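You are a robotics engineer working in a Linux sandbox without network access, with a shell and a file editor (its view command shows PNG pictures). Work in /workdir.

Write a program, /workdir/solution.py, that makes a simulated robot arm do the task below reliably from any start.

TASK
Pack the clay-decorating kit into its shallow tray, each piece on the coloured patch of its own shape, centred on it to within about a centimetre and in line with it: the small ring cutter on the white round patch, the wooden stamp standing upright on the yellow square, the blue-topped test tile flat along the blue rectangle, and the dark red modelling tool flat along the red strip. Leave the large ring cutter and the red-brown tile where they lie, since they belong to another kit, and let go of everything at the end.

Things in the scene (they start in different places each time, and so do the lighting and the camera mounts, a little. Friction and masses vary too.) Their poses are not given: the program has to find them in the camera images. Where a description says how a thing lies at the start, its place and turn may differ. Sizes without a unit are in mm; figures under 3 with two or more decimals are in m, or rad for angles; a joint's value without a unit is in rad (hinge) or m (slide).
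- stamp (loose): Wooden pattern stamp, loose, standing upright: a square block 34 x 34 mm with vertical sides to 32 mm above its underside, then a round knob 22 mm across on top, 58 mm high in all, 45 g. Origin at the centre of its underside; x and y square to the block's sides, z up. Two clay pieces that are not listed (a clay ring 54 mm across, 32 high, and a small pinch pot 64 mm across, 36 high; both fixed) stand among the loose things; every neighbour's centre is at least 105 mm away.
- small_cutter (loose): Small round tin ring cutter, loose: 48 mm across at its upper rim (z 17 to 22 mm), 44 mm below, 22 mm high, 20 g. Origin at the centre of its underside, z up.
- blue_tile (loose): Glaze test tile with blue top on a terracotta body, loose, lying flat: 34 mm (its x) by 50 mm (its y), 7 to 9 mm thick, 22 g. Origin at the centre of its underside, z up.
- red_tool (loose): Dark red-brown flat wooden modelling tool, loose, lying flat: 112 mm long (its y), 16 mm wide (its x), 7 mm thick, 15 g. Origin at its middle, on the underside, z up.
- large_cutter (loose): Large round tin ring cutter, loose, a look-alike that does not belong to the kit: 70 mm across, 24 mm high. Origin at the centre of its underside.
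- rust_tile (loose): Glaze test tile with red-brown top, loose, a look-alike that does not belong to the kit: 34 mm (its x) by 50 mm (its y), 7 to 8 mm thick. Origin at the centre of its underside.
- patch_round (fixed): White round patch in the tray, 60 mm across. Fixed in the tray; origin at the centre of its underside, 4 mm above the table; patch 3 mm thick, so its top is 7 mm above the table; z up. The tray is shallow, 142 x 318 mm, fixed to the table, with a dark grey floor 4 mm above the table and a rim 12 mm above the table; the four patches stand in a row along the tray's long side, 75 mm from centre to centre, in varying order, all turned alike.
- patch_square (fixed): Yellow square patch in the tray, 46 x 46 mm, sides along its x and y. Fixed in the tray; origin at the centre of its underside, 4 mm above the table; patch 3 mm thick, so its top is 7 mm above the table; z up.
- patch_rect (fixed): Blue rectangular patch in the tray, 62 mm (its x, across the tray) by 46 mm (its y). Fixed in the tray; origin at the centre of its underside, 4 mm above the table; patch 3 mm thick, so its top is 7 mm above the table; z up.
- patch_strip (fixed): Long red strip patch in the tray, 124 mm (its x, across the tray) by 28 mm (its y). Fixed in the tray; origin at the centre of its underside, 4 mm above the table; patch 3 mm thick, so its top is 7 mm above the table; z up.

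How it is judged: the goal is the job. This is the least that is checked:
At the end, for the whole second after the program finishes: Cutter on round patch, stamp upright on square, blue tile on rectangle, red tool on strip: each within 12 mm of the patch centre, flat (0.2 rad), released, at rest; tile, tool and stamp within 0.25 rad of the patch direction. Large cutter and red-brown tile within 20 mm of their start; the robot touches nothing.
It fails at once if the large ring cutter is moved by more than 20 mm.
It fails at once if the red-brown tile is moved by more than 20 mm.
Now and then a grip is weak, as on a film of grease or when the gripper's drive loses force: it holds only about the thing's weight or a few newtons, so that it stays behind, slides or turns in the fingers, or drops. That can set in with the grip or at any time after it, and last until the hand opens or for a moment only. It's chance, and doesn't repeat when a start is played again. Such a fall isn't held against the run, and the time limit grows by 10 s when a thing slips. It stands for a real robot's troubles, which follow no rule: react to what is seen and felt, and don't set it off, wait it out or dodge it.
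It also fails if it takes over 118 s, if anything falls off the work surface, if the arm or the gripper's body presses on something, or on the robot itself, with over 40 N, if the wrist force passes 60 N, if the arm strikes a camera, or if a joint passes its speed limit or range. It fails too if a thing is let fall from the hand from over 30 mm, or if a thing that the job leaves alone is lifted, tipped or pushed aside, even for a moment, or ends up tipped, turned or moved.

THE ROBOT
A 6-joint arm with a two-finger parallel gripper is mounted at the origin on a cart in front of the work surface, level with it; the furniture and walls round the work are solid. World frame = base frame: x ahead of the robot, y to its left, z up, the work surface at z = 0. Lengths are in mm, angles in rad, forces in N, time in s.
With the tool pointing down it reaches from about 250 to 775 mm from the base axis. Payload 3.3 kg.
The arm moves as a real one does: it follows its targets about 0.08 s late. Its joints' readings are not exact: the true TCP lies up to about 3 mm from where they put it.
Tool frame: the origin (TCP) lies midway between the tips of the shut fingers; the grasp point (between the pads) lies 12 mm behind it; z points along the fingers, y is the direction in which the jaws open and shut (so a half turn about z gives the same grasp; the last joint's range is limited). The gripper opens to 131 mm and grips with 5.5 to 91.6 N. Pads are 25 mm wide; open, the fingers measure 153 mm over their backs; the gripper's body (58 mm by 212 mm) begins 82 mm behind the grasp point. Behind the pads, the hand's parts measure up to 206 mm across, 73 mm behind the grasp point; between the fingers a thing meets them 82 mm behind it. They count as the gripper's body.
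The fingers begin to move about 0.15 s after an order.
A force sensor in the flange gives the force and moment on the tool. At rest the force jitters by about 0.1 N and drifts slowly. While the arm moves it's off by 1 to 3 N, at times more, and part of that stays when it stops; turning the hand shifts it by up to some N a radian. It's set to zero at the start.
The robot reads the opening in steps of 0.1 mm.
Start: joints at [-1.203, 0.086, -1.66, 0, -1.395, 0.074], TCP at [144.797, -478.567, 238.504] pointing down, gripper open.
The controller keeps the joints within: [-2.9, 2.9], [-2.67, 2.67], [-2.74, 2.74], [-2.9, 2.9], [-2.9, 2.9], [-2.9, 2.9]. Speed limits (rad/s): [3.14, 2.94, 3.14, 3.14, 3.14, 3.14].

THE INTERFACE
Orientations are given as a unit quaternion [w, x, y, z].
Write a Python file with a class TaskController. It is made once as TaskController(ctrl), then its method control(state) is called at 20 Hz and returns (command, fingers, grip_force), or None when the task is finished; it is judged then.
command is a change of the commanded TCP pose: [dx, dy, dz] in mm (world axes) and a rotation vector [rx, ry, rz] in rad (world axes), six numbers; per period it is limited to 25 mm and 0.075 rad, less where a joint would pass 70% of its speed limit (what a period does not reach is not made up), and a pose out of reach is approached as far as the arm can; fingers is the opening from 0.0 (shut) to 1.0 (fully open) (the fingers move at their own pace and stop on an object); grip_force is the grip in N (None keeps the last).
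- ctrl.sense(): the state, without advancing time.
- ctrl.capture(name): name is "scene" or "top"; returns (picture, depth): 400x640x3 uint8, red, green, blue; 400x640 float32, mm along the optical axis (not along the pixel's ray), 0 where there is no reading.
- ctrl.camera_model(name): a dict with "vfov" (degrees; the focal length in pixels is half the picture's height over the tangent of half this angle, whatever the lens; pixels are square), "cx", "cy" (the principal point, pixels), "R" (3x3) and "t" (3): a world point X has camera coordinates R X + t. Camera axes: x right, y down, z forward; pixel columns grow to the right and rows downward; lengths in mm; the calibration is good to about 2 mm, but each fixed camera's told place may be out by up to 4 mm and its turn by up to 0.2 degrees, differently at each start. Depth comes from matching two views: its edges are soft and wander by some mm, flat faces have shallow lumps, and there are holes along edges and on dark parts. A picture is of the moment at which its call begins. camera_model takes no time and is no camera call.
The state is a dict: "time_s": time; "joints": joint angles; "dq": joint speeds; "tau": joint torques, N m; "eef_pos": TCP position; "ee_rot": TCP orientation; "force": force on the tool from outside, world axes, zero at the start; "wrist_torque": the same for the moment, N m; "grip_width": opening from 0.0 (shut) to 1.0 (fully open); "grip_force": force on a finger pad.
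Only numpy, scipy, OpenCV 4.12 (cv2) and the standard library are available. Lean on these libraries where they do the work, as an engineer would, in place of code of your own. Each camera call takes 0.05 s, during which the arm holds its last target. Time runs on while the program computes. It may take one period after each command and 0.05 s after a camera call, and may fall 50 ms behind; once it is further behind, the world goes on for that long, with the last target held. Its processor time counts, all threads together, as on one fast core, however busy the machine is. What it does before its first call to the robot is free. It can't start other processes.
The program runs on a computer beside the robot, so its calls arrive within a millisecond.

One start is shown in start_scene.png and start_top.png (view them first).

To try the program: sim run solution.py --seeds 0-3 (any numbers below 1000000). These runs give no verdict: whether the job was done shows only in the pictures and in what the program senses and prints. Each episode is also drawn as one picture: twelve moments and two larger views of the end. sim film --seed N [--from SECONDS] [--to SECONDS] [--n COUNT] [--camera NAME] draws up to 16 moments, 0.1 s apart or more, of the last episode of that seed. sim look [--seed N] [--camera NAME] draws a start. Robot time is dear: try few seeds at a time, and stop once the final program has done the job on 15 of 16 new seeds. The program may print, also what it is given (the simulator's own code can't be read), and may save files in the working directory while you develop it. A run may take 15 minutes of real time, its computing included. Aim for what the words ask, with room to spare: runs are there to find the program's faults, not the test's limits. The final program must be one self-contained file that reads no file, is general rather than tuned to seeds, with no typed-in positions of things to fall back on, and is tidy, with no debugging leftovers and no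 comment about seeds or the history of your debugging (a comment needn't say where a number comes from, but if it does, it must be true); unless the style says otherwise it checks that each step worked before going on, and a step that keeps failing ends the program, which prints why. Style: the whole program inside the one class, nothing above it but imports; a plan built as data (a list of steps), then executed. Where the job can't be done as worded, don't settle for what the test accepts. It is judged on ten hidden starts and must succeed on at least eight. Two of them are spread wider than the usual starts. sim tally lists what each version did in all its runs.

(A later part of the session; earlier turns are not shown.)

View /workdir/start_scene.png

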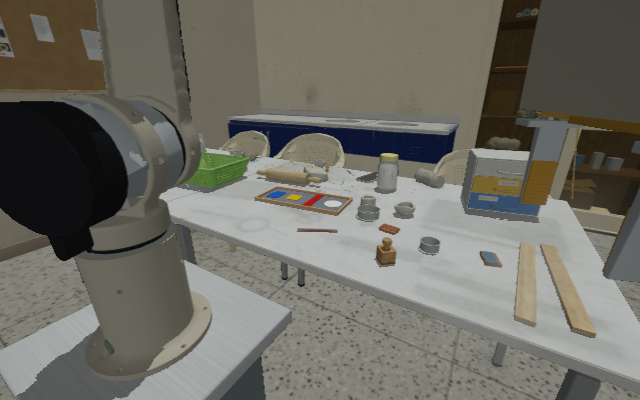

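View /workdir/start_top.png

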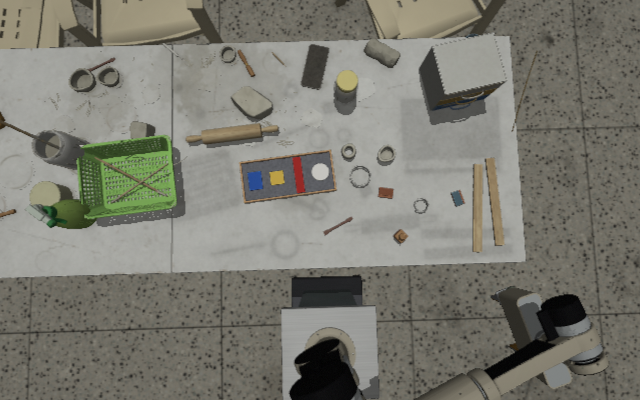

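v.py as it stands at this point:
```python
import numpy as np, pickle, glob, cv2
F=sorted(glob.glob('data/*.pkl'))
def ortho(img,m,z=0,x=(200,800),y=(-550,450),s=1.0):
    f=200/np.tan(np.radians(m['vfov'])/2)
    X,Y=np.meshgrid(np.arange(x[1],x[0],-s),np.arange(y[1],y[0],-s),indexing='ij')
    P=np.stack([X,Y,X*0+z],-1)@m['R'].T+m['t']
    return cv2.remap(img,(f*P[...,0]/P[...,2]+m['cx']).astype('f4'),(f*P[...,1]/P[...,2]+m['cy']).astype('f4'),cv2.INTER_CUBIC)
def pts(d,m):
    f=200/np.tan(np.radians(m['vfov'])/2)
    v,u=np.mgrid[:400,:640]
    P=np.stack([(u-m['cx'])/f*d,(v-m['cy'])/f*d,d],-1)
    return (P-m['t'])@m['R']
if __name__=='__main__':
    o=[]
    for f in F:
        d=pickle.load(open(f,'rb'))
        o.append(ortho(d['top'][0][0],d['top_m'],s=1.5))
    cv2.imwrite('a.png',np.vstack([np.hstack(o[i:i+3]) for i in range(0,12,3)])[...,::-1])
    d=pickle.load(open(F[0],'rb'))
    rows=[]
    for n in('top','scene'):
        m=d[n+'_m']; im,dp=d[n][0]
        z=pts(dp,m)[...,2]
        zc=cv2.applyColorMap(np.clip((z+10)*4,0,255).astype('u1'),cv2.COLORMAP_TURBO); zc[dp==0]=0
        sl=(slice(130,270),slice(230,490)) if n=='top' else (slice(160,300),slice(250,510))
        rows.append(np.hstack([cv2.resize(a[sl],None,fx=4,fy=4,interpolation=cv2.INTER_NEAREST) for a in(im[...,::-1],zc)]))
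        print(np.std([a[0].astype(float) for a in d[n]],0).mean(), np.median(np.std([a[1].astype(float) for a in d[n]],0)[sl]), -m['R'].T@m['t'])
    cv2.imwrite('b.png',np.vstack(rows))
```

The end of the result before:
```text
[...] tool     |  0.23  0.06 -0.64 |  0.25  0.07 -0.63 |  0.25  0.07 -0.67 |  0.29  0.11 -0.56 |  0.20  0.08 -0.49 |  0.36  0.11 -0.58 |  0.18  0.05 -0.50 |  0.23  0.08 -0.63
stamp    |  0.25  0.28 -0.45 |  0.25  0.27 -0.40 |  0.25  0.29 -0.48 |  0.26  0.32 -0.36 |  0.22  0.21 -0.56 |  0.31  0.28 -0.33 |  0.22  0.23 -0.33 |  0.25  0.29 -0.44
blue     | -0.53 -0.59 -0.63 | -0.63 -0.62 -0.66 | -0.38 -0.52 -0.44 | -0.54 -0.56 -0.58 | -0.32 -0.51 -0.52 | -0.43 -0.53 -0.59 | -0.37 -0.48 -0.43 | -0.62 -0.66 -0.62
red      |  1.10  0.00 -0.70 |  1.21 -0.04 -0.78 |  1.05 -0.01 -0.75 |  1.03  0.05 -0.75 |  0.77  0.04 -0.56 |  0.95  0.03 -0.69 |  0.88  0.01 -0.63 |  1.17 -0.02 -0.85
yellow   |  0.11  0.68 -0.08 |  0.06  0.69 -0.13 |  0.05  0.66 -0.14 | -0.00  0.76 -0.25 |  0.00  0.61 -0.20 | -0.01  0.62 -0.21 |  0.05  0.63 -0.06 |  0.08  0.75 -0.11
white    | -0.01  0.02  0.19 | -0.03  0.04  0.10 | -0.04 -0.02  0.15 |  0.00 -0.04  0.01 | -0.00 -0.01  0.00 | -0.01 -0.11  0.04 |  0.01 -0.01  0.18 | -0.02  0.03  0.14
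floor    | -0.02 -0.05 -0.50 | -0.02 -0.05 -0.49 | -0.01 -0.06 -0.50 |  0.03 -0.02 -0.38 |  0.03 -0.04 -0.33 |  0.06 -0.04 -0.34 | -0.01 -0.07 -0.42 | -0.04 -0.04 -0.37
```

```bash
cd /workdir; cat > solution.py <<'E'
from collections import Counter, deque
from itertools import product

import cv2
import numpy as np
from scipy import ndimage
from scipy.spatial.transform import Rotation


class TaskController:
    """Packs the clay-decorating kit into its tray. Units: mm, rad, N, s.

    Things are found by matching their known outlines to the top picture. A pose is
    (x, y, direction of the long side). Each step of the plan is a generator of
    commands that raises RuntimeError when its check fails.
    """

    # size: length, width, height; colour: log(red/green), log(green/blue) against the
    # table; symmetry: the turn that leaves the outline unchanged (0 for round things).
    SHAPES = {
        "stamp": dict(size=(34, 34, 32), colour=(0.25, 0.29), symmetry=np.pi / 2),
        "small_cutter": dict(size=(47, 47, 22), symmetry=0, wall=3),
        "blue_tile": dict(size=(50, 34, 8), colour=(-0.22, -0.10), symmetry=np.pi),
        "red_tool": dict(size=(112, 14, 7), colour=(0.25, 0.07), symmetry=np.pi),
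        "large_cutter": dict(size=(69, 69, 24), symmetry=0, wall=3),
        "rust_tile": dict(size=(50, 34, 8), colour=(0.43, 0.21), symmetry=np.pi),
        "patch_round": dict(size=(60, 60, 0), colour=(0.0, 0.0), symmetry=0),
        "patch_square": dict(size=(46, 46, 0), colour=(0.04, 0.68), symmetry=np.pi / 2),
        "patch_rect": dict(size=(62, 46, 0), colour=(-0.48, -0.56), symmetry=np.pi),
        "patch_strip": dict(size=(124, 28, 0), colour=(1.0, 0.0), symmetry=np.pi),
    }
    # In packing order. tips: height of the fingertips over the piece's underside;
    # grasps: (turn of the hand from the long side, shift along it, width held).
    KIT = {
        "small_cutter": dict(patch="patch_round", top=22, tips=9,
                             grasps=[(k * np.pi / 12, 0, 48) for k in range(12)]),
        "red_tool": dict(patch="patch_strip", top=7, tips=1.2,
                         grasps=[(0, shift, 16) for shift in (0, -18, 18)]),
        "blue_tile": dict(patch="patch_rect", top=9, tips=1.2,
                          grasps=[(0, 0, 34), (np.pi / 2, 0, 50)]),
        "stamp": dict(patch="patch_square", top=58, tips=12,
                      grasps=[(0, 0, 34), (np.pi / 2, 0, 34)]),
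    }
    FOREIGN = ("large_cutter", "rust_tile")
    TRAY_SIZE, TRAY_FLOOR, TRAY_RIM, PATCH_TOP, PATCH_PITCH = (142, 318), 4, 12, 7, 75

    PERIOD = 0.05
    MAX_OPENING, PAD_WIDTH, FINGER_THICKNESS = 131.0, 25.0, 11.0
    BODY_SIZE, BODY_ABOVE_TIPS = (58, 212), 85
    GRIP_FORCE = 20.0
    REACH = (255, 770)
    WRIST_RANGE = 2.4          # largest hand yaw from the arm's bearing
    TRAVEL_HEIGHT = 100.0
    CREEP_STEP, CREEP_RANGE = 0.25, 4.0
    TOUCH_FORCE, BUMP_FORCE = 2.5, 15.0
    RELEASE_GAP = 6.0          # per finger

    MAP_CENTRE, MAP_HALF, MAP_STEP = (510.0, 0.0), (300, 630), 3.0
    MIN_MATCH = 0.3
    PACKED, NEAT = (10.0, 0.2), (5.5, 0.12)   # offset and turn from the patch
    MAX_FAILURES = 4
    LAST_TOUCH_UP_TIME = 92.0

    # ------------------------------------------------------------------ plan

    def __init__(self, ctrl):
        cv2.setNumThreads(1)
        self.ctrl = ctrl
        self.state = ctrl.sense()
        self.target = self._measured()   # commanded x, y, z, yaw
        self.home = self.target.copy()
        self.opening = self.MAX_OPENING
        self.cameras = {}
        self.poses = {}
        self.tray = None
        self.grasp = None
        self.held_width = None
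        self.bias = np.zeros(2)          # camera position minus arm position
        self.bias_equations = []
        self.touched_up = set()
        self.plan = deque([(self._survey, None)])
        for piece in self.KIT:
            self.plan.extend(self._packing_steps(piece))
        self.plan.append((self._inspect, None))
        self.commands = self._execute()

    def control(self, state):
        self.state = state
        return next(self.commands, None)

    def _packing_steps(self, piece):
        return [(step, piece) for step in (
            self._approach, self._grip, self._carry, self._set_down, self._withdraw,
            self._verify)]

    def _execute(self):
        """Runs the plan; after a failed step, backs off and starts that piece again."""
        failures = Counter()
        while self.plan:
            step, piece = self.plan.popleft()
            try:
                yield from step(piece)
            except RuntimeError as error:
                label = f"{step.__name__[1:]} {piece or 'kit'}"
                print(f"{self.state['time_s']:.1f} s: {label} failed: {error}")
                failures[piece] += 1
                try:
                    yield from self._recover()
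                except RuntimeError as fatal:
                    print(f"Stopped: could not back off: {fatal}")
                    return
                if failures[piece] >= self.MAX_FAILURES:
                    print(f"Stopped: {label} keeps failing: {error}")
                    return
                while piece and self.plan[0][1] == piece:
                    self.plan.popleft()
                again = self._packing_steps(piece) if piece else [(step, None)]
                self.plan.extendleft(reversed(again))

    # ----------------------------------------------------------------- steps

    def _survey(self, _):
        """Finds the tray and all loose things, and maps the obstacles."""
        self.tray = None
        yield from self._look()
        self._find_tray()
        for name in (*self.FOREIGN, *self.KIT):
            self.poses[name] = self._find(name)
            if self.poses[name] is None:
                raise RuntimeError(f"cannot find the {name}")
        self._map_obstacles()

    def _approach(self, piece):
        """Brings the open fingers down on either side of the piece."""
        if self.poses[piece] is None:
            raise RuntimeError("the piece is not in view")
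        grasp = self.grasp = self._choose_grasp(piece)
        x, y, yaw = grasp["pick"]
        self.opening = grasp["opening"]
        yield from self._move([x, y, self.TRAVEL_HEIGHT, yaw])
        yield from self._settle()
        yield from self._await_opening()
        tips = self.KIT[piece]["tips"]
        level = grasp["support"] + tips
        if level > grasp["ground"] + self.CREEP_RANGE:
            yield from self._move_to_height(level)
        else:
            yield from self._move_to_height(grasp["ground"] + self.CREEP_RANGE)
            if not (yield from self._creep_down(grasp["support"] - self.CREEP_RANGE - 2)):
                raise RuntimeError("felt no surface under the fingers")
            yield self._command_height(max(level - self.CREEP_RANGE,
                                           self.state["eef_pos"][2] + min(tips, 1.2)))
        yield from self._hold(2)

    def _grip(self, piece):
        self.opening = 0.0
        yield from self._hold(5)
        widths = deque(maxlen=3)
        for _ in range(25):
            yield from self._hold(1)
            widths.append(self._width())
            if len(widths) == 3 and np.ptp(widths) < 0.25:
                break
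        if abs(self._width() - self.grasp["width"]) > 7:
            raise RuntimeError(f"the fingers closed to {self._width():.1f} mm")
        self.held_width = self._width()

    def _carry(self, piece):
        """Lifts the piece and takes it low over the table to above its patch."""
        x, y, yaw = self.grasp["place"]
        bulge, obstacle_top = self._choose_route(piece)
        tips = self.KIT[piece]["tips"]
        slide_room = self.SHAPES[piece]["size"][2] - tips
        height = obstacle_top + tips + slide_room + 6
        yield from self._move_to_height(height)
        yield from self._move([x, y, height, yaw], speed=300, bulge=bulge)
        yield from self._settle()

    def _set_down(self, piece):
        yield from self._lower_onto(self.PATCH_TOP + self.KIT[piece]["tips"])
        yield from self._release()

    def _withdraw(self, _):
        """Rises clear of everything and returns to where the cameras' view is free."""
        if self.target[2] < self.TRAVEL_HEIGHT:
            yield from self._move_to_height(self.TRAVEL_HEIGHT, speed=300)
        yield from self._move(self.home, speed=450)
        yield from self._settle()

    def _verify(self, piece):
        yield from self._locate_kit()
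        if self.poses[piece] is None:
            raise RuntimeError("the piece is not in view")
        self._learn_bias(piece)
        if not self._within(piece, self.PACKED):
            raise RuntimeError("%.1f mm and %.2f rad off its patch" % self._error(piece))

    def _inspect(self, _):
        """Checks the whole kit, and plans to repack whatever is not neatly in place."""
        yield from self._hold(1)
        for piece in self.KIT:
            touch_up = (not self._within(piece, self.NEAT) and piece not in self.touched_up
                        and self.state["time_s"] < self.LAST_TOUCH_UP_TIME)
            if touch_up or not self._within(piece, self.PACKED):
                self.touched_up.add(piece)
                self.plan.extend([*self._packing_steps(piece), (self._inspect, None)])
                return
        for piece in self.KIT:
            print(piece, "packed: %.1f mm, %.2f rad off its patch" % self._error(piece))

    def _recover(self):
        """Puts down whatever is still in the hand, withdraws and looks again."""
        still_held = self.held_width is not None and self._width() > 5
        self.held_width = None
        if still_held:
            under = self._near(self._heights(self.grasp["piece"]), 25)
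            surface = self._sample(under, self.target[:2] + self.bias)
            yield from self._lower_onto(surface + self.KIT[self.grasp["piece"]]["tips"],
                                        slack=35)
        if self.opening == 0:
            yield from self._release()
        yield from self._withdraw(None)
        if self.grasp is not None or self.plan[0][0] != self._approach:
            yield from self._locate_kit()

    # ---------------------------------------------------------------- motion

    def _measured(self):
        w, x, y, z = self.state["ee_rot"]
        axis = Rotation.from_quat([x, y, z, w]).apply([1, 0, 0])
        position = self.state["eef_pos"]
        bearing = np.arctan2(position[1], position[0])
        return np.r_[position, bearing + self._wrap(np.arctan2(axis[1], axis[0]) - bearing)]

    def _width(self):
        return self.state["grip_width"] * self.MAX_OPENING

    def _command(self, target):
        change = target - self.target
        self.target = np.array(target, float)
        return (np.r_[change[:3], 0, 0, change[3]], self.opening / self.MAX_OPENING,
                self.GRIP_FORCE)

    def _command_height(self, z):
        return self._command(np.r_[self.target[:2], z, self.target[3]])

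    def _hold(self, periods):
        for _ in range(periods):
            yield self._command(self.target)

    @staticmethod
    def _path(start, goal, bulge, u):
        """Poses at shares u of an arc round the base, bulged radially in each half."""
        ends = [np.r_[np.hypot(p[0], p[1]), np.arctan2(p[1], p[0]), p[2:]]
                for p in (start, goal)]
        path = ends[0] + np.outer(u, ends[1] - ends[0])
        radius = path[:, 0] + 3 * u * (1 - u) * ((1 - u) * bulge[0] + u * bulge[1])
        return np.c_[radius * np.cos(path[:, 1]), radius * np.sin(path[:, 1]), path[:, 2:]]

    def _move(self, goal, speed=400, bulge=(0, 0)):
        """Moves smoothly within the speed limits, minding bumps and the held piece."""
        def eased(count):
            u = np.linspace(0, 1, count + 1)
            return self._path(self.target, goal, bulge, u * u * (3 - 2 * u))

        draft = eased(40)
        steps = np.diff(draft, axis=0)
        swing = np.diff(np.arctan2(draft[:, 1], draft[:, 0]))
        duration = 40 * max(np.linalg.norm(steps[:, :3], axis=1).max() / speed,
                            np.abs(steps[:, 3]).max() / 1.35, np.abs(swing).max() / 1.4,
                            np.abs(steps[:, 3] - swing).max() / 1.8)
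        rest_force = self.state["force"].copy()
        for pose in eased(int(np.ceil(max(duration, 0.4) / self.PERIOD)))[1:]:
            yield self._command(pose)
            if np.linalg.norm(self.state["force"]) > max(np.linalg.norm(rest_force), 3) \
                    + self.BUMP_FORCE:
                yield self._command(self._measured() + [0, 0, 2, 0])
                raise RuntimeError("bumped into something")
            self._check_hold()

    def _move_to_height(self, z, speed=180):
        yield from self._move(np.r_[self.target[:2], z, self.target[3]], speed)

    def _settle(self):
        """Waits for the arm to arrive, and makes up any motion the controller dropped."""
        goal = self.target.copy()
        for _ in range(3):
            for _ in range(10):
                yield from self._hold(1)
                self._check_hold()
                error = self._measured() - goal
                if np.linalg.norm(error[:3]) < 2 and abs(error[3]) < 0.015:
                    return
            self.target = self._measured()
            yield from self._move(goal, speed=150)
        raise RuntimeError("the arm does not reach its target")

    def _creep_down(self, lowest):
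        """Descends slowly until something is felt; returns whether it was."""
        yield from self._hold(3)
        forces = deque([min(self.state["force"][2], self.TOUCH_FORCE * 2)], maxlen=6)
        while self.target[2] > lowest:
            if self.state["force"][2] - np.median(forces) > self.TOUCH_FORCE:
                return True
            forces.append(self.state["force"][2])
            yield self._command_height(self.target[2] - self.CREEP_STEP)
        return False

    def _lower_onto(self, level, slack=CREEP_RANGE):
        """Lowers the held piece until it rests, expected with the fingertips at level."""
        yield from self._move_to_height(min(level + slack, self.target[2]), speed=120)
        if (yield from self._creep_down(level - self.CREEP_RANGE)):
            yield self._command_height(self.state["eef_pos"][2] + 0.2)

    def _release(self):
        self.held_width = None
        self.opening = min(self._width() + 2 * self.RELEASE_GAP, self.MAX_OPENING)
        yield from self._await_opening()

    def _await_opening(self):
        for _ in range(40):
            if abs(self._width() - self.opening) < 1.5:
                return
            yield from self._hold(1)
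        raise RuntimeError("the fingers do not open")

    def _check_hold(self):
        if self.held_width is not None and self._width() < self.held_width - 6:
            yield_width = self._width()
            raise RuntimeError(f"the piece slipped (fingers at {yield_width:.1f} mm)")

    # ------------------------------------------------------ grasps and routes

    def _choose_grasp(self, piece):
        """The grasp with most room at both ends of the trip and least turning."""
        kit, pose = self.KIT[piece], self.poses[piece]
        patch = self.poses[kit["patch"]]
        heights = self._heights(piece)
        obstacles = np.c_[self.map_points[heights > 0], heights[heights > 0]]
        outline = self._distance(self.map_points, pose, self.SHAPES[piece]["size"])
        support = float(np.median(self.tray_heights[outline < 0]))
        symmetry = self.SHAPES[piece]["symmetry"] or np.pi / 12
        pick_tips = support + kit["tips"]
        place_tips = self.PATCH_TOP + kit["tips"]
        at_piece, at_patch = (
            obstacles[np.linalg.norm(obstacles[:, :2] - p[:2], axis=1) < 150]
            for p in (pose, patch))
        best = None
        for turn, shift, width in kit["grasps"]:
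            pick = pose[:2] + shift * self._direction(pose[2])
            pick_yaw = pose[2] + turn
            rooms = {gap: self._room(at_piece, pick, pick_yaw, width + 2 * gap, pick_tips)
                     for gap in (13, 11, 9, 7, 5)}
            gap = max(rooms, key=lambda g: min(g, rooms[g]))
            for heading in patch[2] + np.arange(0, 2 * np.pi - 0.01, symmetry):
                place = patch[:2] + shift * self._direction(heading)
                room = self._room(at_patch, place, heading + turn,
                                  width + 2 * self.RELEASE_GAP, place_tips)
                for flip in (0, np.pi):
                    ends, twists = [], []
                    for point, yaw in ((pick, pick_yaw), (place, heading + turn)):
                        bearing = np.arctan2(point[1], point[0])
                        twists.append(self._wrap(yaw + flip - bearing))
                        ends.append(np.r_[point - self.bias, bearing + twists[-1]])
                    if np.abs(twists).max() > self.WRIST_RANGE:
                        continue
                    score = (min(gap, rooms[gap]) + min(room, 6) - abs(shift) / 6
                             - (width - kit["grasps"][0][2]) / 8
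                             - abs(ends[1][2] - ends[0][2])
                             - 0.3 * abs(ends[0][2] - self.target[3]))
                    if best is None or score > best["score"]:
                        best = dict(piece=piece, score=score, pick=ends[0], place=ends[1],
                                    seen=pose, width=width, opening=width + 2 * gap,
                                    shift=shift, support=support)
        if best is None:
            raise RuntimeError("no grasp lies within the wrist's range")
        under = self._finger_distance(at_piece, best["pick"][:2] + self.bias,
                                      best["pick"][2], best["opening"]) < 3
        best["ground"] = at_piece[under, 2].max(initial=support)
        if best["ground"] > support + self.TRAY_RIM + kit["tips"]:
            raise RuntimeError("no room for the fingers beside the piece")
        return best

    def _finger_distance(self, obstacles, point, yaw, opening):
        offset = self._direction(yaw + np.pi / 2) * (opening + self.FINGER_THICKNESS) / 2
        return np.minimum(*(
            self._distance(obstacles[:, :2], np.r_[point + side * offset, yaw],
                           (self.PAD_WIDTH, self.FINGER_THICKNESS)) for side in (1, -1)))

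    def _room(self, obstacles, point, yaw, opening, tips):
        """Sideways clearance of the fingers and body with the fingertips at a height."""
        beside_fingers = obstacles[obstacles[:, 2] > tips - 1]
        beside_body = obstacles[obstacles[:, 2] > tips + self.BODY_ABOVE_TIPS - 3]
        return min(
            self._finger_distance(beside_fingers, point, yaw, opening).min(initial=50),
            self._distance(beside_body[:, :2], np.r_[point, yaw],
                           self.BODY_SIZE).min(initial=50))

    def _choose_route(self, piece):
        """A low route that keeps off the table's edge and the other kit's things."""
        radius = max(self.SHAPES[piece]["size"][0] / 2, 34) + 8
        heights = self._near(self._heights(piece), radius)
        hazard = self._near(self.keep_off, radius) + self._near(self.keep_off, radius + 30)
        u = np.linspace(0, 1, 80)
        routes = []
        for bulge in product(np.linspace(-360, 360, 9), repeat=2):
            path = self._path(self.grasp["pick"], self.grasp["place"], bulge, u)[:, :2]
            reach = np.linalg.norm(path, axis=1)
            if any(bulge) and (reach.min() < self.REACH[0] + 30
                               or reach.max() > self.REACH[1] - 50):
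                continue
            lengths = np.linalg.norm(np.diff(path, axis=0), axis=1)
            under = self._sample(heights, path + self.bias)
            risk = 3 * self._sample(hazard, path + self.bias) + under / 25
            cost = lengths @ (1 + risk[1:]) + 8 * under.max() + 0.15 * np.abs(bulge).sum()
            routes.append((cost, bulge, under.max()))
        return min(routes)[1:]

    def _learn_bias(self, piece):
        """Refines the camera-to-arm offset from where a placed piece is seen to lie."""
        grasp = self.grasp
        if self._error(piece)[0] > 15:
            return
        before = grasp["seen"][:2] - grasp["pick"][:2]
        after = self.poses[piece][:2] - grasp["place"][:2]
        pick_axis, place_axis = (self._direction(grasp[end][2]) for end in ("pick", "place"))
        jaw_axis = self._direction(grasp["place"][2] + np.pi / 2)
        self.bias_equations += [
            np.r_[jaw_axis, after @ jaw_axis],
            np.r_[place_axis - pick_axis, after @ place_axis - before @ pick_axis]]
        system = np.vstack([*self.bias_equations, 0.6 * np.eye(2, 3)])
        self.bias = np.linalg.lstsq(system[:, :2], system[:, 2], rcond=None)[0]

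    def _error(self, piece):
        pose, patch = self.poses[piece], self.poses[self.KIT[piece]["patch"]]
        if pose is None:
            return np.inf, np.inf
        symmetry = self.SHAPES[piece]["symmetry"]
        turn = self._wrap(pose[2] - patch[2], symmetry) if symmetry else 0.0
        return np.linalg.norm(pose[:2] - patch[:2]), abs(turn)

    def _within(self, piece, tolerance):
        return all(np.less(self._error(piece), tolerance))

    # ------------------------------------------------------------ obstacle map

    def _map_obstacles(self):
        """Maps the heights of all that stays put, and where nothing should be dropped."""
        points = self.map_points = self._grid(self.MAP_CENTRE, self.MAP_HALF, self.MAP_STEP)
        tray = self._distance(points, self.tray, self.TRAY_SIZE)
        self.tray_heights = np.select([tray < -7, tray < 1], [self.TRAY_FLOOR, self.TRAY_RIM])
        for kit in self.KIT.values():
            patch = self._distance(points, self.poses[kit["patch"]],
                                   self.SHAPES[kit["patch"]]["size"])
            self.tray_heights[patch < 0] = self.PATCH_TOP

        cloud = self.clouds["top"][self.elevation["top"] > 14]
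        own_hand = np.linalg.norm(cloud[:, :2] - self.home[:2], axis=1) < 140
        cloud = cloud[~(own_hand & (cloud[:, 2] > 150))]
        cells = np.round((cloud[:, :2] - points[0, 0]) / self.MAP_STEP).astype(int)
        inside = np.all((cells >= 0) & (cells < points.shape[1::-1]), axis=1)
        heights = np.zeros(points.shape[:2], np.float32)
        np.maximum.at(heights, (cells[inside, 1], cells[inside, 0]), cloud[inside, 2] + 5)
        heights = cv2.morphologyEx(heights, cv2.MORPH_CLOSE, np.ones((3, 3)))
        coloured = ndimage.binary_opening(self._warp(self._changed(), points, 5) > 0.9,
                                          iterations=2)
        heights = np.maximum(heights, 10 * coloured)
        heights[tray < 6] = 0
        for piece in self.KIT:
            heights[self._footprint(piece) < 10] = 0

        off_table = self._warp(self.elevation["top"], points, 0) < -40
        self.keep_off = ndimage.binary_opening(off_table, iterations=2).astype(np.float32)
        for name in self.FOREIGN:
            footprint = self._footprint(name) < 1
            heights[footprint] = self.SHAPES[name]["size"][2]
            self.keep_off[footprint] = 1
        self.fixed_heights = np.maximum(heights, self.tray_heights).astype(np.float32)

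    def _footprint(self, name):
        shape = self.SHAPES[name]
        return self._distance(self.map_points, self.poses[name], shape["size"],
                              circle=not shape["symmetry"])

    def _heights(self, without):
        """The obstacle map with all the kit's pieces but one."""
        heights = self.fixed_heights.copy()
        for piece, kit in self.KIT.items():
            if piece != without and self.poses[piece] is not None:
                footprint = self._footprint(piece) < 1
                heights[footprint] = self.tray_heights[footprint].max() + kit["top"]
        return heights

    def _near(self, values, radius):
        """For each map cell, the largest value within a radius."""
        size = 2 * int(np.ceil(radius / self.MAP_STEP)) + 1
        return cv2.dilate(values, cv2.getStructuringElement(cv2.MORPH_ELLIPSE, (size, size)))

    def _sample(self, values, points):
        cells = (np.reshape(points, (-1, 2)) - self.map_points[0, 0]) / self.MAP_STEP
        return ndimage.map_coordinates(values, cells.T[::-1], order=0,
                                       mode="nearest").squeeze()

    # ------------------------------------------------------------- perception

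    def _look(self):
        """Takes averaged pictures, with colours expressed relative to the table's."""
        yield from self._hold(1)
        self.clouds, self.elevation = {}, {}
        for name, count in (("scene", 2), ("top", 4)):
            pictures, depths = zip(*(self.ctrl.capture(name) for _ in range(count)))
            readings = np.count_nonzero(depths, axis=0)
            depth = np.sum(depths, axis=0) / np.maximum(readings, 1)
            depth = np.where(readings > 0, depth, cv2.medianBlur(depth.astype("f4"), 5))
            if name not in self.cameras:
                self._calibrate(name, depth)
            self.clouds[name] = self._cloud(name, depth)
            self.elevation[name] = np.where(depth > 0, self.clouds[name][..., 2], 0)
        self.elevation["top"] = cv2.medianBlur(self.elevation["top"].astype("f4"), 3)
        picture = np.log(np.mean(pictures, axis=0, dtype=np.float32) + 8)
        picture -= np.median(picture[self.cameras["top"]["table"]], axis=0)
        self.lightness = picture.mean(axis=2)
        self.chroma = -np.diff(picture, axis=2)

    def _calibrate(self, name, depth):
        """Corrects the camera's tilt and depth scale so that the table lies at z = 0."""
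        model = self.ctrl.camera_model(name)
        rotation = np.array(model["R"])
        camera = self.cameras[name] = dict(
            R=rotation, eye=-rotation.T @ model["t"], scale=1.0,
            principal=np.array([model["cx"], model["cy"]]),
            focal=depth.shape[0] / 2 / np.tan(np.radians(model["vfov"]) / 2))
        cloud = self._cloud(name, depth)
        offsets = cloud[..., :2] - self.MAP_CENTRE
        camera["table"] = ((depth > 0) & (np.abs(cloud[..., 2]) < 18)
                           & np.all(np.abs(offsets) < self.MAP_HALF, axis=2))
        points = cloud[camera["table"]]
        design = np.c_[points[:, :2] - camera["eye"][:2], np.ones(len(points))]
        inliers = np.ones(len(points), bool)
        for _ in range(6):
            plane = np.linalg.lstsq(design[inliers], points[inliers, 2], rcond=None)[0]
            residual = points[:, 2] - design @ plane
            inliers = np.abs(residual) < 2 * residual[inliers].std() + 0.5
        camera["R"] = rotation @ Rotation.from_rotvec([plane[1], -plane[0], 0]).as_matrix()
        camera["scale"] = camera["eye"][2] / (camera["eye"][2] - plane[2])

    def _cloud(self, name, depth):
        camera = self.cameras[name]
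        pixels = np.dstack(np.indices(depth.shape)[::-1])
        rays = np.dstack([(pixels - camera["principal"]) / camera["focal"],
                          np.ones(depth.shape)])
        return (rays * (depth * camera["scale"])[..., None]) @ camera["R"] + camera["eye"]

    def _warp(self, image, points, z, name="top"):
        """Samples a camera's image at an array of table points raised to height z."""
        camera = self.cameras[name]
        world = np.dstack([points, np.full(points.shape[:2], z)])
        local = (world - camera["eye"]) @ camera["R"].T
        pixels = camera["focal"] * local[..., :2] / local[..., 2:] + camera["principal"]
        return cv2.remap(image.astype("f4"), pixels.astype("f4"), None, cv2.INTER_LINEAR)

    def _find_tray(self):
        """Finds the strip, then the other patches in its row, and fits the tray to them."""
        names = [kit["patch"] for kit in self.KIT.values()]
        centres, axis = {}, None
        for name in sorted(names, key=lambda n: n != "patch_strip"):
            evidence = self._like(self.SHAPES[name]["colour"], 0.25, 0.5)
            if name == "patch_round":
                evidence = evidence * self._ramp(self.lightness, -0.3, -0.05)

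            def in_row(pose):
                offset = pose[:2] - centres["patch_strip"]
                along = offset @ axis
                return (abs(along) < 3.3 * self.PATCH_PITCH
                        and np.linalg.norm(offset - along * axis) < 20)

            pose = self._search(name, evidence, self.PATCH_TOP, in_row if centres else None)
            if pose is None:
                raise RuntimeError(f"cannot find the {name}")
            if not centres:
                axis = self._direction(pose[2] + np.pi / 2)
            centres[name] = pose[:2]
        names.sort(key=lambda n: centres[n] @ axis)
        seen = np.array([centres[n] for n in names])
        slots = (np.arange(4) - 1.5) * self.PATCH_PITCH
        row, middle = np.polyfit(slots, seen, 1)
        angle = np.arctan2(row[1], row[0])
        fitted = middle + np.outer(slots, self._direction(angle))
        if np.abs(fitted - seen).max() > 6:
            raise RuntimeError("the patches found do not form the tray's row")
        self.tray = np.r_[middle, angle - np.pi / 2]
        for name, centre in zip(names, fitted):
            self.poses[name] = np.r_[centre, self.tray[2]]
        in_tray = self._distance(self.clouds["top"][..., :2], self.tray, self.TRAY_SIZE) < 6
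        self.empty_chroma = self.chroma * in_tray[..., None]
        self.empty_lightness = self.lightness * in_tray

    def _locate_kit(self):
        yield from self._look()
        for piece in self.KIT:
            self.poses[piece] = self._find(piece)

    def _changed(self):
        """How surely each pixel's colour is not that of the bare table or empty tray."""
        return self._ramp(np.linalg.norm(self.chroma - self.empty_chroma, axis=2), 0.08, 0.18)

    def _like(self, colour, near, far):
        return 1 - self._ramp(np.linalg.norm(self.chroma - np.float32(colour), axis=2),
                              near, far)

    def _find(self, name):
        """The pose of a loose thing, or None."""
        shape = self.SHAPES[name]
        if "wall" in shape:
            lines = cv2.morphologyEx(self.lightness - self.empty_lightness,
                                     cv2.MORPH_BLACKHAT, np.ones((5, 5)))
            evidence = self._ramp(lines, 0.03, 0.3)
        else:
            evidence = (self._changed() * self._like(shape["colour"], 0.14, 0.26)
                        * (1 - self._ramp(self.lightness, -0.25, -0.1)))
        if name == "blue_tile":   # its bare terracotta edge belongs to the outline
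            beside = cv2.dilate(cv2.erode(evidence, np.ones((3, 3))), np.ones((9, 9)))
            evidence = cv2.morphologyEx(np.maximum(evidence, beside * self._changed()),
                                        cv2.MORPH_CLOSE, np.ones((3, 3)))
        return self._search(name, evidence, None, lambda pose: self._plausible(name, pose))

    def _plausible(self, name, pose):
        """Whether the depth pictures and the other things allow a thing to be at a pose."""
        others = [self.poses[other] for other in self.FOREIGN[:self._rank(name)]]
        if any(np.linalg.norm(pose[:2] - other[:2]) < 22 for other in others):
            return False
        length, width, height = self.SHAPES[name]["size"]
        base = self._base(pose)
        disc = self._grid(pose[:2], (width / 2, width / 2), 2.0)
        within = np.linalg.norm(disc - pose[:2], axis=2) < width / 2
        top = self._warp(self.elevation["top"], disc, base + height)[within] - base
        if name == "stamp":
            return 43 < np.percentile(top, 93) < 70
        if "wall" not in self.SHAPES[name]:
            return np.median(top) < 40
        towards = self.cameras["scene"]["eye"][:2] - pose[:2]
        angles = np.arctan2(towards[1], towards[0]) + np.linspace(-0.8, 0.8, 9)
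        wall = pose[:2] + width / 2 * self._direction(angles).T[None]
        side = self._warp(self.elevation["scene"], wall, base + height * 0.6, "scene") - base
        return np.percentile(top, 80) < 17 and np.percentile(side, 25) > 5

    def _rank(self, name):
        return self.FOREIGN.index(name) if name in self.FOREIGN else len(self.FOREIGN)

    def _base(self, pose):
        """Height of the surface that a thing at this pose stands on."""
        in_tray = self._distance(pose[:2], self.tray, self.TRAY_SIZE) < 0
        return self.PATCH_TOP if in_tray else 0

    def _search(self, name, evidence, base, accept):
        """Matches an outline coarsely everywhere, then finely at the best places."""
        symmetry = self.SHAPES[name]["symmetry"]
        angles = np.arange(0, symmetry, np.pi / 18) if symmetry else [0.0]
        scores, poses = self._match(name, evidence, self.MAP_CENTRE, self.MAP_HALF,
                                    self.MAP_STEP, angles, 4)
        reach = np.linalg.norm(poses[..., :2], axis=2)
        peaks = ((scores == ndimage.maximum_filter(scores, 9)) & (scores > self.MIN_MATCH / 2)
                 & (reach > self.REACH[0]) & (reach < self.REACH[1]))
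        found = []
        for pose in poses[peaks][np.argsort(-scores[peaks])][:30]:
            if accept is not None and not accept(pose):
                continue
            angles = pose[2] + np.linspace(-0.24, 0.24, 17) if symmetry else [0.0]
            fine, fine_poses = self._match(name, evidence, pose[:2], (8, 8), 1.0, angles,
                                           base or self._base(pose))
            found.append((fine.max(), fine_poses.reshape(-1, 3)[fine.argmax()]))
            if len(found) == 3:
                break
        score, pose = max(found, key=lambda match: match[0], default=(0, None))
        return pose if score > self.MIN_MATCH else None

    def _match(self, name, evidence, centre, half, step, angles, base):
        """Best score and pose per grid point: evidence in the outline less that round it."""
        shape = self.SHAPES[name]
        length, _, height = shape["size"]
        level = base + height / 2
        eye = self.cameras["top"]["eye"]
        lean = (centre - eye[:2]) / (eye[2] - level)
        margin = step * np.ceil((length * 0.55 + 16) / step)
        image = self._warp(evidence, self._grid(centre, np.add(half, margin), step), level)
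        local = self._grid((0, 0), (margin, margin), step)
        scores = []
        for angle in angles:
            slices = np.array([
                self._distance(local, np.r_[lean * z, angle], shape["size"],
                               circle=not shape["symmetry"])
                for z in np.linspace(-height / 2, height / 2, 1 + height // 7)])
            if "wall" in shape:
                slices = np.abs(slices + shape["wall"] / 2) - shape["wall"] / 2
            distance = slices.min(axis=0)
            inside = np.clip(0.5 - distance / step, 0, 1)
            around = np.clip(0.5 - (distance - 8) / step, 0, 1) - inside
            kernel = inside / inside.sum() - around / around.sum()
            scores.append(cv2.matchTemplate(image, kernel.astype("f4"), cv2.TM_CCORR))
        best_angles = np.asarray(angles)[np.argmax(scores, axis=0)]
        return np.max(scores, axis=0), np.dstack([self._grid(centre, half, step), best_angles])

    # --------------------------------------------------------------- geometry

    @staticmethod
    def _grid(centre, half, step):
        """Table points about a centre; columns run along x and rows along y."""
        axes = [c + step * np.arange(-round(h / step), round(h / step) + 1)
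                for c, h in zip(centre, half)]
        return np.dstack(np.meshgrid(*axes))

    @staticmethod
    def _distance(points, pose, size, circle=False):
        """Signed distance from points to a rectangle or circle at a pose."""
        dx, dy = points[..., 0] - pose[0], points[..., 1] - pose[1]
        if circle:
            return np.hypot(dx, dy) - size[0] / 2
        cos, sin = np.cos(pose[2]), np.sin(pose[2])
        return np.maximum(np.abs(cos * dx + sin * dy) - size[0] / 2,
                          np.abs(cos * dy - sin * dx) - size[1] / 2)

    @staticmethod
    def _direction(angle):
        return np.array([np.cos(angle), np.sin(angle)])

    @staticmethod
    def _wrap(angle, period=2 * np.pi):
        return (angle + period / 2) % period - period / 2

    @staticmethod
    def _ramp(values, low, high):
        return np.clip((values - low) / (high - low), 0, 1)
E
cat > off.py <<'E'
import sys,time,pickle,glob,cv2,numpy as np
from solution import TaskController as T
class C:
    def __init__(s,d): s.d=d;s.i=0
    def sense(s): return s.d['state']
    def capture(s,n): s.i+=1; return s.d[n][s.i%len(s.d[n])]
    def camera_model(s,n): return s.d[n+'_m']
def draw(t,img):
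    g=t._grid((510,0),(270,560),1.4); im=np.dstack([t._warp(img[...,k],g,8) for k in range(3)]).astype('u1')
    for n,p in t.poses.items():
        if p is None: continue
        d=t._distance(g,p,t.SHAPES[n]['size'],circle=not t.SHAPES[n]['symmetry'])
        im[abs(d-4)<.7]=(0,255,0) if n in t.KIT else (255,0,255)
    return im
if __name__=='__main__':
    o=[]
    om=T._match
    def m(s,name,e,c,h,step,a,b):
        r=om(s,name,e,c,h,step,a,b)
        if step==1: L.setdefault(name,[]).append(round(float(r[0].max()),2))
        return r
    T._match=m
    for i,f in enumerate(sorted(glob.glob('data/*.pkl'))):
        d=pickle.load(open(f,'rb'));t=T(C(d));t0=time.process_time();L={}
        try:
            list(t._survey(None));t1=time.process_time()
            s=''
            R=[]
            for p in t.KIT:
                g=t.grasp=t._choose_grasp(p);b,h=t._choose_route(p);s+=' %s sc%.0f op%d gr%d h%d'%(p[:5],g['score'],g['opening'],g['ground'],h)
                R.append(t._path(g['pick'],g['place'],b,np.linspace(0,1,50))[:,:2])
            print(i,round(t1-t0,2),round(time.process_time()-t1,2),s)
        except RuntimeError as e: print(i,'FAIL',e);R=[]
        print('   ',{k[-7:]:v for k,v in L.items()})
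        im=draw(t,d['top'][0][0])
        for r in R: cv2.polylines(im,[((r-[240,-560])/1.4).astype('i4')],False,(0,255,255))
        o.append(im.transpose(1,0,2)[::-1,::-1])
    o=o[-12:]
    cv2.imwrite('a.png',np.vstack([np.hstack(o[i:i+3]) for i in range(0,12,3)])[...,::-1])
E
OMP_NUM_THREADS=1 python3 off.py
```

View /workdir/a.png

```text
0 0.8 0.16  small sc19 op74 gr0 h12 red_t sc19 op42 gr0 h58 blue_ sc19 op60 gr0 h12 stamp sc18 op60 gr0 h12
    {'h_strip': [0.88], 'h_round': [0.89], 'ch_rect': [0.88], '_square': [0.87, 0.27], '_cutter': [0.56, 0.17, 0.19], 'st_tile': [0.83, 0.3], 'ed_tool': [0.46, 0.3, 0.3], 'ue_tile': [0.81], 'stamp': [0.84]}
1 0.79 0.2  small sc19 op74 gr0 h12 red_t sc14 op34 gr0 h12 blue_ sc18 op60 gr0 h12 stamp sc19 op60 gr0 h12
    {'h_strip': [0.88], 'h_round': [0.89, 0.35], 'ch_rect': [0.88], '_square': [0.86], '_cutter': [0.59, 0.11, 0.08], 'st_tile': [0.81, 0.16, 0.16], 'ed_tool': [0.5, 0.35, 0.32], 'ue_tile': [0.83], 'stamp': [0.83]}
2 0.83 0.16  small sc19 op74 gr0 h12 red_t sc18 op42 gr0 h31 blue_ sc18 op60 gr0 h12 stamp sc18 op60 gr0 h12
    {'h_strip': [0.87], 'h_round': [0.88], 'ch_rect': [0.89], '_square': [0.87], '_cutter': [0.56, 0.35, 0.17], 'st_tile': [0.82, 0.3], 'ed_tool': [0.48, 0.29, 0.26], 'ue_tile': [0.85], 'stamp': [0.82]}
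3 0.73 0.17  small sc18 op74 gr0 h12 red_t sc18 op42 gr0 h30 blue_ sc17 op60 gr0 h30 stamp sc18 op60 gr0 h12
    {'h_strip': [0.88], 'h_round': [0.89], 'ch_rect': [0.88], '_square': [0.88], '_cutter': [0.48, 0.11, 0.08], 'st_tile': [0.83, 0.33], 'ed_tool': [0.5, 0.28, 0.27], 'ue_tile': [0.83], 'stamp': [0.83]}
4 0.72 0.25  small sc19 op74 gr0 h12 red_t sc18 op42 gr0 h33 blue_ sc17 op60 gr0 h31 stamp sc19 op60 gr0 h12
    {'h_strip': [0.87], 'h_round': [0.88], 'ch_rect': [0.89], '_square': [0.87], '_cutter': [0.57, 0.17, 0.22], 'st_tile': [0.84, 0.28, 0.28], 'ed_tool': [0.57], 'ue_tile': [0.79], 'stamp': [0.86]}
5 0.84 0.18  small sc19 op74 gr0 h12 red_t sc15 op38 gr0 h32 blue_ sc18 op60 gr0 h12 stamp sc18 op60 gr0 h12
    {'h_strip': [0.87], 'h_round': [0.88], 'ch_rect': [0.89], '_square': [0.87], '_cutter': [0.54, 0.34, 0.06], 'st_tile': [0.85, 0.42, 0.17], 'ed_tool': [0.61, 0.18, 0.17], 'ue_tile': [0.73], 'stamp': [0.86]}
6 0.77 0.17  small sc19 op74 gr0 h12 red_t sc19 op42 gr0 h24 blue_ sc18 op60 gr0 h32 stamp sc19 op60 gr0 h12
    {'h_strip': [0.82], 'h_round': [0.87], 'ch_rect': [0.88], '_square': [0.88], '_cutter': [0.55, 0.11, 0.12], 'st_tile': [0.79, 0.15], 'ed_tool': [0.45, 0.18, 0.18], 'ue_tile': [0.74], 'stamp': [0.79]}
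7 0.82 0.16  small sc19 op74 gr0 h12 red_t sc15 op38 gr0 h12 blue_ sc15 op76 gr0 h12 stamp sc18 op60 gr0 h32
    {'h_strip': [0.87], 'h_round': [0.88], 'ch_rect': [0.89], '_square': [0.88], '_cutter': [0.63, 0.2, 0.17], 'st_tile': [0.85, 0.58, 0.17], 'ed_tool': [0.62, 0.23, 0.2], 'ue_tile': [0.69], 'stamp': [0.85]}
8 0.95 0.25  small sc19 op74 gr0 h12 red_t sc18 op42 gr0 h58 blue_ sc17 op76 gr0 h12 stamp sc19 op60 gr0 h12
    {'h_strip': [0.87], 'h_round': [0.89, 0.21], 'ch_rect': [0.89], '_square': [0.88], '_cutter': [0.71, 0.1, 0.17], 'st_tile': [0.84, 0.33], 'ed_tool': [0.49, 0.32, 0.29], 'ue_tile': [0.82], 'stamp': [0.84]}
9 0.92 0.17  small sc19 op74 gr0 h29 red_t sc17 op42 gr0 h32 blue_ sc17 op60 gr0 h30 stamp sc18 op60 gr0 h12
    {'h_strip': [0.87], 'h_round': [0.88, 0.21], 'ch_rect': [0.89], '_square': [0.87], '_cutter': [0.56, 0.11, 0.17], 'st_tile': [0.83, 0.4, 0.19], 'ed_tool': [0.54, 0.29, 0.31], 'ue_tile': [0.82], 'stamp': [0.83]}
10 0.79 0.17  small sc19 op74 gr0 h12 red_t sc19 op42 gr0 h12 blue_ sc18 op60 gr0 h33 stamp sc19 op60 gr0 h12
    {'h_strip': [0.86], 'h_round': [0.88], 'ch_rect': [0.88], '_square': [0.87], '_cutter': [0.52, 0.1, 0.17], 'st_tile': [0.79, 0.2, 0.2], 'ed_tool': [0.41, 0.29, 0.28], 'ue_tile': [0.8], 'stamp': [0.84]}
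11 FAIL cannot find the small_cutter
    {'h_strip': [0.88], 'h_round': [0.89], 'ch_rect': [0.88], '_square': [0.87], '_cutter': [0.11, 0.14, 0.19], 'st_tile': [0.82, 0.3, 0.16]}
```

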